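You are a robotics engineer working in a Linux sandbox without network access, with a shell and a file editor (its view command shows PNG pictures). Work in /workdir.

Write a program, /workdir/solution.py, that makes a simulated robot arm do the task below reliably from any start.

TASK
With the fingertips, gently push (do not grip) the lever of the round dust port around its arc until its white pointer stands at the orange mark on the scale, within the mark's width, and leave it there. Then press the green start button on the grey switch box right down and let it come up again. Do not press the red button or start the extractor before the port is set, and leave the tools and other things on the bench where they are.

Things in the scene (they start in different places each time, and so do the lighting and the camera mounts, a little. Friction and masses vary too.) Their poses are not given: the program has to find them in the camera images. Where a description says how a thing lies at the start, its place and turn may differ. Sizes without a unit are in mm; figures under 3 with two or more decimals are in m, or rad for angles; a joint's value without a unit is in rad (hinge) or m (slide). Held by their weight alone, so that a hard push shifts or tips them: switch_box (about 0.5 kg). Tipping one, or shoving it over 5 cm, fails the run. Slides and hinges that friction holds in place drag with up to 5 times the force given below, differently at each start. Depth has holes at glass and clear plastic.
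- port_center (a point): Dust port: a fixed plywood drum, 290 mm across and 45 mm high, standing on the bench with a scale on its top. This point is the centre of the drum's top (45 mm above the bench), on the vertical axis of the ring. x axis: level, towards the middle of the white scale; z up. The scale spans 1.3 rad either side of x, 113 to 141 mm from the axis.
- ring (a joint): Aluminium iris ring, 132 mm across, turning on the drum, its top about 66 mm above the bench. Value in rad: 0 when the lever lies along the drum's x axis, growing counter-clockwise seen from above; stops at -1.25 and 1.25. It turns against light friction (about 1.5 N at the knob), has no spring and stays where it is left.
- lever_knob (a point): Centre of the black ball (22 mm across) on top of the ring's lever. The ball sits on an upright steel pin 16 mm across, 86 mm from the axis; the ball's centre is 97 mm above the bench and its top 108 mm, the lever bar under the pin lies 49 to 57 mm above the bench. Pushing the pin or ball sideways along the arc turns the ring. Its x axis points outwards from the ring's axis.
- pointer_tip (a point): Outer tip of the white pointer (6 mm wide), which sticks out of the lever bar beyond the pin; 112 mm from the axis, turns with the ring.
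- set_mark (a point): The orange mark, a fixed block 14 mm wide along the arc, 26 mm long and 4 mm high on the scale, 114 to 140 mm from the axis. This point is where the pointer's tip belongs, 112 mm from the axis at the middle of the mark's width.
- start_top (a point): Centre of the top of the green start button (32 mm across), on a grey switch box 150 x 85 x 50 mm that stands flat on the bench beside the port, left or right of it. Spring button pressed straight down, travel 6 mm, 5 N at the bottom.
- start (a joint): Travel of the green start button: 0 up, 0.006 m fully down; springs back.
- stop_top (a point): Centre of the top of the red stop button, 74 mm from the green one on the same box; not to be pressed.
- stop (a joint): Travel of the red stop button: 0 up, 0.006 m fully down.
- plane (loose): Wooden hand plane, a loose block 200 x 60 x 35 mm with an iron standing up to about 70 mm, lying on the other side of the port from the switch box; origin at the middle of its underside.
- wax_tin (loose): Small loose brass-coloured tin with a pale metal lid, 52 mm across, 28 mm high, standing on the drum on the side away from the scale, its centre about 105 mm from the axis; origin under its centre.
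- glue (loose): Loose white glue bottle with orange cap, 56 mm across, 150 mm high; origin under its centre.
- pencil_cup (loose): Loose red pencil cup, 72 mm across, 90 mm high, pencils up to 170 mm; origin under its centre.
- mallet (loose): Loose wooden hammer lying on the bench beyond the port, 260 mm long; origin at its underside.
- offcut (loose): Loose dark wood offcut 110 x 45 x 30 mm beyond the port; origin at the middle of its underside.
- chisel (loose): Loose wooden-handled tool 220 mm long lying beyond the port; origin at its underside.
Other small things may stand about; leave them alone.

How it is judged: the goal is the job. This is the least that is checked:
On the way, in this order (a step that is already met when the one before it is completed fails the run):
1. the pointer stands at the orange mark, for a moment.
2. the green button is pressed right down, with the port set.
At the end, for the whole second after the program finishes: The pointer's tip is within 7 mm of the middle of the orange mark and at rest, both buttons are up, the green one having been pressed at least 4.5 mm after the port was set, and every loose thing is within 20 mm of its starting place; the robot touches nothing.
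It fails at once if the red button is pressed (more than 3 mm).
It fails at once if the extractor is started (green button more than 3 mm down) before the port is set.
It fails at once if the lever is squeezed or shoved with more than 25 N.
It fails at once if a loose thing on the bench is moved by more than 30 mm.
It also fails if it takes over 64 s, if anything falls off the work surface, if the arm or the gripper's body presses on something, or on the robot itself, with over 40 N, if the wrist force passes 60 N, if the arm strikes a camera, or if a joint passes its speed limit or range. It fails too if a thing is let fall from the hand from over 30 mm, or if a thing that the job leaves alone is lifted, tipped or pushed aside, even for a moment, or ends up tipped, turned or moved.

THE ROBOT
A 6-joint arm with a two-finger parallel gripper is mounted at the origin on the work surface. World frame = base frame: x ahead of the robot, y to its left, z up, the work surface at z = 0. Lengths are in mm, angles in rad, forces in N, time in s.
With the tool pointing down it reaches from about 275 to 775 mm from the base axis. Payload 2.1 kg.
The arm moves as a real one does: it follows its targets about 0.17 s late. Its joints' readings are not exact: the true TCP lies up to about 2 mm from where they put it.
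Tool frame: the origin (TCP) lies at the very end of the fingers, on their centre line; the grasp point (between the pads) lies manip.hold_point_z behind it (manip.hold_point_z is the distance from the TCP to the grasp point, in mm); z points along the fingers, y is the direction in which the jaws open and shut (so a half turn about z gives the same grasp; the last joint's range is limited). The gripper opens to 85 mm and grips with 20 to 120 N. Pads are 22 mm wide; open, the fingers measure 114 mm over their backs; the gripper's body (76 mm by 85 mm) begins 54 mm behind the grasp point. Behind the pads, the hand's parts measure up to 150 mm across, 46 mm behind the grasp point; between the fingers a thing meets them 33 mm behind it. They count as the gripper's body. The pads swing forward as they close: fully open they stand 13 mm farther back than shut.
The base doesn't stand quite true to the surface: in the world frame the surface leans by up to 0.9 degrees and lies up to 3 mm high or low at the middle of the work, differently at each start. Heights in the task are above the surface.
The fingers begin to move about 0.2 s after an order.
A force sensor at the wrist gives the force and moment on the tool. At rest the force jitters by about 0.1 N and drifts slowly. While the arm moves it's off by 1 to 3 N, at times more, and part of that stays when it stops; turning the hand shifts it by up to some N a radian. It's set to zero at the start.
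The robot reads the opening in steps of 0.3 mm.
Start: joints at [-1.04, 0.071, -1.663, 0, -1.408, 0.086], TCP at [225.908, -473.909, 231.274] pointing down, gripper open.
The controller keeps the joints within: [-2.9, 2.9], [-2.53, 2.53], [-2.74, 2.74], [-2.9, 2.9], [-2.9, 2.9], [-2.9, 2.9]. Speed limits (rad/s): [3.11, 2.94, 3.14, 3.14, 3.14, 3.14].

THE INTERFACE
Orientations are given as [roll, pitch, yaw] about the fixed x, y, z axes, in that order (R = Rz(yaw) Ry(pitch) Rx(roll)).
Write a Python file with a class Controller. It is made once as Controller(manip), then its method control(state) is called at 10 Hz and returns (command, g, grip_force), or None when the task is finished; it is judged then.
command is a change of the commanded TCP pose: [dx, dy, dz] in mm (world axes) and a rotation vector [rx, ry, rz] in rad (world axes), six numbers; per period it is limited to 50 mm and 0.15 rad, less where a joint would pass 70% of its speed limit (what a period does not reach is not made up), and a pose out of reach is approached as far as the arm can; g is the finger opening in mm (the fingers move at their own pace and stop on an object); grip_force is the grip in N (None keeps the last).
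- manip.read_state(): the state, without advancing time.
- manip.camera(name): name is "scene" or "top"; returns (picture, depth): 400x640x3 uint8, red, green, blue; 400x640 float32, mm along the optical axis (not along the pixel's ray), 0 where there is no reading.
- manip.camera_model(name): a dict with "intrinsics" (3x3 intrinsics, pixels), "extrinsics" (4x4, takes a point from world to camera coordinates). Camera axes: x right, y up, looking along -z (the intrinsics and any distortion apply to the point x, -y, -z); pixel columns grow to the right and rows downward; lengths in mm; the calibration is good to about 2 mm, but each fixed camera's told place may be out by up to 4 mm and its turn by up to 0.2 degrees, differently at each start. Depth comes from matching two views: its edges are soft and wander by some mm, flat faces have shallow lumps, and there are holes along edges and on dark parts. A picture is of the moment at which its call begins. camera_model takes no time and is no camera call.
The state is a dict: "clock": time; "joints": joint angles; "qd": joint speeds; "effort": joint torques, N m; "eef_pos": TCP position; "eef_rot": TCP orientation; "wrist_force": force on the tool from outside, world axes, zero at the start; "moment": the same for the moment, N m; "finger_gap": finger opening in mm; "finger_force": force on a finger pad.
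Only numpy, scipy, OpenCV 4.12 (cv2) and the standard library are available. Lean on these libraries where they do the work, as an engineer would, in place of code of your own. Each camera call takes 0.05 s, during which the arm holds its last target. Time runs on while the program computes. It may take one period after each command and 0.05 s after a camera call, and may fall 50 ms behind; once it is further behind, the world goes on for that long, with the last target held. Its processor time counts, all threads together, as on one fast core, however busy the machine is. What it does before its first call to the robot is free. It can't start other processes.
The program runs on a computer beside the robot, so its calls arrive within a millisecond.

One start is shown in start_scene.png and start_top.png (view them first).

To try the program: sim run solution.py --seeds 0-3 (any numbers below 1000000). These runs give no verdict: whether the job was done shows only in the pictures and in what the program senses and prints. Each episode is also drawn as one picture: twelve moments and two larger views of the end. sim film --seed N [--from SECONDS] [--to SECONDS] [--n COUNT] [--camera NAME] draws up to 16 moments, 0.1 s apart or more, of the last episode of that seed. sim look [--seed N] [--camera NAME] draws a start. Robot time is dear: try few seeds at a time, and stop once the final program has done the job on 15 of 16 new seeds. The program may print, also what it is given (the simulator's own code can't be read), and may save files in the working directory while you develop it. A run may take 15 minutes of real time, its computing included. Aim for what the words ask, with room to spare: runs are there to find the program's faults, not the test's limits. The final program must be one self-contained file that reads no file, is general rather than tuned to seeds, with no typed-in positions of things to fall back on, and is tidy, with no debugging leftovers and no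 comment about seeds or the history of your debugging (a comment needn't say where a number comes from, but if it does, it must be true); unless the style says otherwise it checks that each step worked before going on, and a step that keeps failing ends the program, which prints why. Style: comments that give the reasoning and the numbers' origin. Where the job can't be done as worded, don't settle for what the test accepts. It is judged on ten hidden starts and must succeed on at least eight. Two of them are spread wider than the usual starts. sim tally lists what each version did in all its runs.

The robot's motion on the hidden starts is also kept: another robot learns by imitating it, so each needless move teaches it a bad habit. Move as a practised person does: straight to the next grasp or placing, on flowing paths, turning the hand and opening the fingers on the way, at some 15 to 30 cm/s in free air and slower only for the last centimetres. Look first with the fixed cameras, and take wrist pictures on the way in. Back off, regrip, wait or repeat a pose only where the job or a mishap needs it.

View /workdir/start_scene.png

View /workdir/start_top.png

```bash
cd /workdir; ls -la; sim --help; sim run --help; sim look --help; nproc; python3 -c "import matplotlib; print(matplotlib.__version__)"
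```

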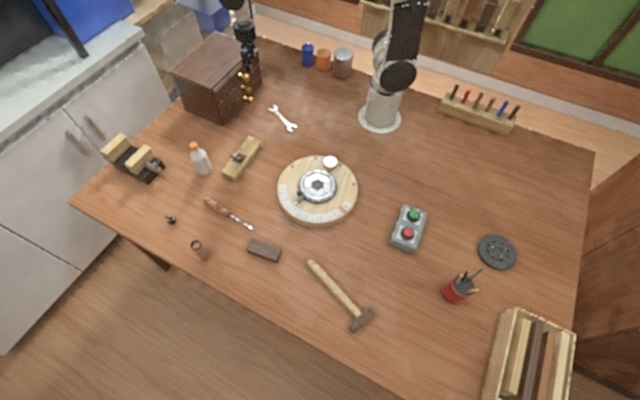

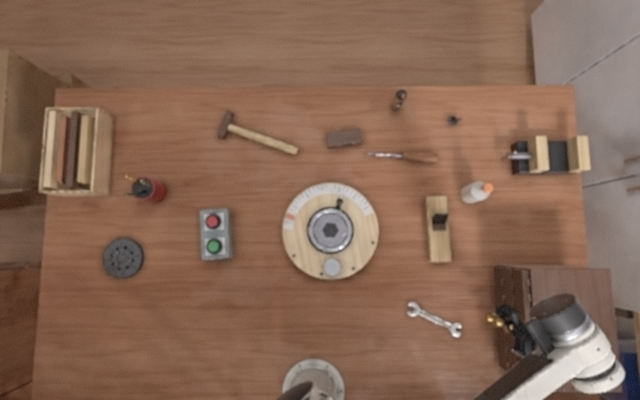

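```text
total 684
drwxr-xr-x  3 agent agent   4096 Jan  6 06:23 .
drwxr-xr-x 23 root  root    4096 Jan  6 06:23 ..
drwxr-xr-x  2 agent agent   4096 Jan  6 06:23 pics
-rw-r--r--  1 agent agent 368771 Jan  1  1970 start_scene.png
-rw-r--r--  1 agent agent 311950 Jan  1  1970 start_top.png
usage: sim [-h] {run,look,film,tally} ...

positional arguments:
  {run,look,film,tally}

options:
  -h, --help            show this help message and exit
usage: sim run [-h] [--seeds SEEDS] [--film] program

positional arguments:
  program

options:
  -h, --help     show this help message and exit
  --seeds SEEDS
  --film
usage: sim look [-h] [--seed SEED] [--camera CAMERA]

options:
  -h, --help       show this help message and exit
  --seed SEED
  --camera CAMERA
4
Traceback (most recent call last):
  File "<string>", line 1, in <module>
    import matplotlib; print(matplotlib.__version__)
    ^^^^^^^^^^^^^^^^^
ModuleNotFoundError: No module named 'matplotlib'
```

```bash
cd /workdir; mkdir -p data; cat > cap.py <<'E'
import numpy as np, pickle, time, os
class Controller:
    def __init__(s, m):
        s.m=m
    def control(s, st):
        m=s.m
        d={'state':st}
        for n in ('top','scene'):
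            d[n]=[m.camera(n) for _ in range(3)]
            d[n+'_m']=m.camera_model(n)
        k=len(os.listdir('data'))
        pickle.dump(d,open('data/c%d.pkl'%time.time_ns(),'wb'))
        print(st, m.hold_point_z, [a for a in dir(m) if a[0]!='_'])
        print(d['top_m'],d['scene_m'])
        return None
E
sim run cap.py --seeds 0-3; ls data pics
```

```text
seed 0: ran (1.6 s)
  peaks (forces smoothed over 0.04 s; joint_speed as a share of its limit): {'wrist_N': 0.03, 'joint_speed': 0.0}
  printed:
    {'clock': 0.0, 'joints': array([-1.03950327e+00,  7.06257372e-02, -1.66373618e+00,  7.31621210e-05,
           -1.40771075e+00,  8.64850405e-02]), 'qd': array([ 0.00025893, -0.00053873, -0.00054995, -0.00043651, -0.00168894,
           -0.0004166 ]), 'effort': array([-8.54718569e-02, -2.74814946e+01,  2.14360922e+01, -8.54538854e-01,
            1.55788156e-02,  2.26172816e-02]), 'eef_pos': array([ 225.83381823, -473.74038715,  231.03927052]), 'eef_rot': array([-3.14156220e+00,  4.84454197e-04, -1.12600020e+00]), 'wrist_force': array([0., 0., 0.]), 'moment': array([-4.39764178e-05, -6.18762248e-04,  3.74295719e-04]), 'finger_force': 0.0, 'finger_gap': 85.425} 18.700000000000003 ['Unreachable', 'camera', 'camera_model', 'hold_point_z', 'read_state']
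    {'intrinsics': array([[387.61419865,   0.        , 318.31118554],
           [  0.        , 387.61419865, 198.00310312],
           [  0.        ,   0.        ,   1.        ]]), 'extrinsics': array([[ 1.24778102e-02, -9.99886118e-01, -8.48855837e-03,
            -2.26239111e+01],
           [ 9.93878793e-01,  1.14700232e-02,  1.09878952e-01,
            -5.71837982e+02],
           [-1.09769075e-01, -9.80764685e-03,  9.93908728e-01,
            -1.17904234e+03],
           [ 0.00000000e+00,  0.00000000e+00,  0.00000000e+00,
             1.00000000e+00]])} {'intrinsics': array([[332.77627843,   0.        , 311.97974045],
           [  0.        , 332.77627843, 204.07569979],
           [  0.        ,   0.        ,   1.        ]]), 'extrinsics': array([[-4.40318841e-01,  8.97751218e-01,  1.27306084e-02,
             2.62873220e+02],
           [-7.68183058e-01, -3.84033882e-01,  5.12262400e-01,
             3.81700243e+02],
           [ 4.64773179e-01,  2.15779349e-01,  8.58734630e-01,
            -1.48459014e+03],
           [ 0.00000000e+00,  0.00000000e+00,  0.00000000e+00,
             1.00000000e+00]])}
seed 1: ran (1.6 s)
  peaks (forces smoothed over 0.04 s; joint_speed as a share of its limit): {'wrist_N': 0.03, 'joint_speed': 0.0}
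  printed:
    {'clock': 0.0, 'joints': array([-1.03950364e+00,  7.06316828e-02, -1.66374567e+00,  6.15680230e-05,
           -1.40770873e+00,  8.65034155e-02]), 'qd': array([-7.15039668e-06, -1.29659539e-04, -4.14415155e-04,  2.04980474e-04,
            3.03616812e-04,  7.65891250e-04]), 'effort': array([  0.30337651, -27.61203826,  21.45371821,  -0.81133327,
             0.07306181,   0.05262249]), 'eef_pos': array([ 225.82870801, -473.73936638,  231.03204638]), 'eef_rot': array([-3.14157477e+00,  4.96837187e-04, -1.12601706e+00]), 'wrist_force': array([0., 0., 0.]), 'moment': array([0.00717181, 0.00478093, 0.00270242]), 'finger_force': 0.0, 'finger_gap': 85.425} 18.700000000000003 ['Unreachable', 'camera', 'camera_model', 'hold_point_z', 'read_state']
    {'intrinsics': array([[387.61419865,   0.        , 318.31118554],
           [  0.        , 387.61419865, 198.00310312],
           [  0.        ,   0.        ,   1.        ]]), 'extrinsics': array([[ 1.45283644e-02, -9.99511392e-01,  2.76749605e-02,
            -3.66955927e+01],
           [ 9.94756443e-01,  1.72504411e-02,  1.00806950e-01,
            -5.76133224e+02],
           [-1.01235100e-01,  2.60652852e-02,  9.94521018e-01,
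            -1.16398386e+03],
           [ 0.00000000e+00,  0.00000000e+00,  0.00000000e+00,
             1.00000000e+00]])} {'intrinsics': array([[332.77627843,   0.        , 311.97974045],
           [  0.        , 332.77627843, 204.07569979],
           [  0.        ,   0.        ,   1.        ]]), 'extrinsics': array([[-4.74362199e-01,  8.80312676e-01, -5.48597664e-03,
             2.95682861e+02],
           [-7.61167283e-01, -4.07013219e-01,  5.04940201e-01,
             4.01156366e+02],
           [ 4.42272395e-01,  2.43700290e-01,  8.63136894e-01,
            -1.46890228e+03],
           [ 0.00000000e+00,  0.00000000e+00,  0.00000000e+00,
             1.00000000e+00]])}
seed 2: ran (1.6 s)
  peaks (forces smoothed over 0.04 s; joint_speed as a share of its limit): {'wrist_N': 0.02, 'joint_speed': 0.0}
  printed:
    {'clock': 0.0, 'joints': array([-1.03948482e+00,  7.09486190e-02, -1.66333083e+00,  7.36482628e-05,
           -1.40771699e+00,  8.65090254e-02]), 'qd': array([-0.00019763, -0.00025185,  0.00010319,  0.00064483,  0.00211918,
           -0.00025164]), 'effort': array([-1.70108364e-01, -2.39043696e+01,  2.40399222e+01, -8.63865706e-01,
            2.06086126e-02, -4.06367856e-02]), 'eef_pos': array([ 225.91513758, -473.85941774,  231.07243546]), 'eef_rot': array([-3.14155515e+00,  4.08561570e-04, -1.12600581e+00]), 'wrist_force': array([0., 0., 0.]), 'moment': array([-0.0001101 ,  0.00104191,  0.0007857 ]), 'finger_force': 0.0, 'finger_gap': 85.425} 18.700000000000003 ['Unreachable', 'camera', 'camera_model', 'hold_point_z', 'read_state']
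    {'intrinsics': array([[387.61419865,   0.        , 318.31118554],
           [  0.        , 387.61419865, 198.00310312],
           [  0.        ,   0.        ,   1.        ]]), 'extrinsics': array([[ 2.74621110e-03, -9.99172879e-01, -4.05711366e-02,
             1.03282374e+01],
           [ 9.94069049e-01, -1.68308183e-03,  1.08737727e-01,
            -5.62974662e+02],
           [-1.08716072e-01, -4.06291280e-02,  9.93242211e-01,
            -1.15941634e+03],
           [ 0.00000000e+00,  0.00000000e+00,  0.00000000e+00,
             1.00000000e+00]])} {'intrinsics': array([[332.77627843,   0.        , 311.97974045],
           [  0.        , 332.77627843, 204.07569979],
           [  0.        ,   0.        ,   1.        ]]), 'extrinsics': array([[-4.85510393e-01,  8.74036995e-01,  1.84116539e-02,
             2.77805813e+02],
           [-7.53588918e-01, -4.29093798e-01,  4.97978168e-01,
             3.80769479e+02],
           [ 4.43151668e-01,  2.27898758e-01,  8.66994092e-01,
            -1.46043204e+03],
           [ 0.00000000e+00,  0.00000000e+00,  0.00000000e+00,
             1.00000000e+00]])}
seed 3: ran (1.6 s)
  peaks (forces smoothed over 0.04 s; joint_speed as a share of its limit): {'wrist_N': 0.02, 'joint_speed': 0.0}
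  printed:
    {'clock': 0.0, 'joints': array([-1.03948964e+00,  7.09522477e-02, -1.66374803e+00,  7.41280296e-05,
           -1.40769601e+00,  8.64998033e-02]), 'qd': array([-0.00026909,  0.00045938,  0.00021126,  0.00051973,  0.0001998 ,
           -0.00067684]), 'effort': array([-3.36777609e-01, -2.43633447e+01,  2.13563268e+01, -8.15817918e-01,
            1.92403366e-02, -8.12472305e-03]), 'eef_pos': array([ 225.83057783, -473.72019428,  230.86259272]), 'eef_rot': array([-3.14158922e+00,  8.06951720e-04, -1.12600150e+00]), 'wrist_force': array([0., 0., 0.]), 'moment': array([-0.00564596,  0.00088431,  0.00430406]), 'finger_force': 0.0, 'finger_gap': 85.425} 18.700000000000003 ['Unreachable', 'camera', 'camera_model', 'hold_point_z', 'read_state']
    {'intrinsics': array([[387.61419865,   0.        , 318.31118554],
           [  0.        , 387.61419865, 198.00310312],
           [  0.        ,   0.        ,   1.        ]]), 'extrinsics': array([[ 1.49623667e-02, -9.99835369e-01, -1.02646217e-02,
            -2.80416325e+01],
           [ 9.96327978e-01,  1.40427945e-02,  8.44592167e-02,
            -5.50278536e+02],
           [-8.43011681e-02, -1.14906395e-02,  9.96374065e-01,
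            -1.20178084e+03],
           [ 0.00000000e+00,  0.00000000e+00,  0.00000000e+00,
             1.00000000e+00]])} {'intrinsics': array([[332.77627843,   0.        , 311.97974045],
           [  0.        , 332.77627843, 204.07569979],
           [  0.        ,   0.        ,   1.        ]]), 'extrinsics': array([[-4.89239887e-01,  8.72128841e-01, -5.96799199e-03,
             3.04900212e+02],
           [-7.52842908e-01, -4.18849390e-01,  5.07732947e-01,
             3.70042966e+02],
           [ 4.40308857e-01,  2.52896170e-01,  8.61493841e-01,
            -1.46371515e+03],
           [ 0.00000000e+00,  0.00000000e+00,  0.00000000e+00,
             1.00000000e+00]])}
4 run
data:
c1799216647615592980.pkl
c1799216648696731185.pkl
c1799216648784302630.pkl
c1799216649808101799.pkl

pics:
```

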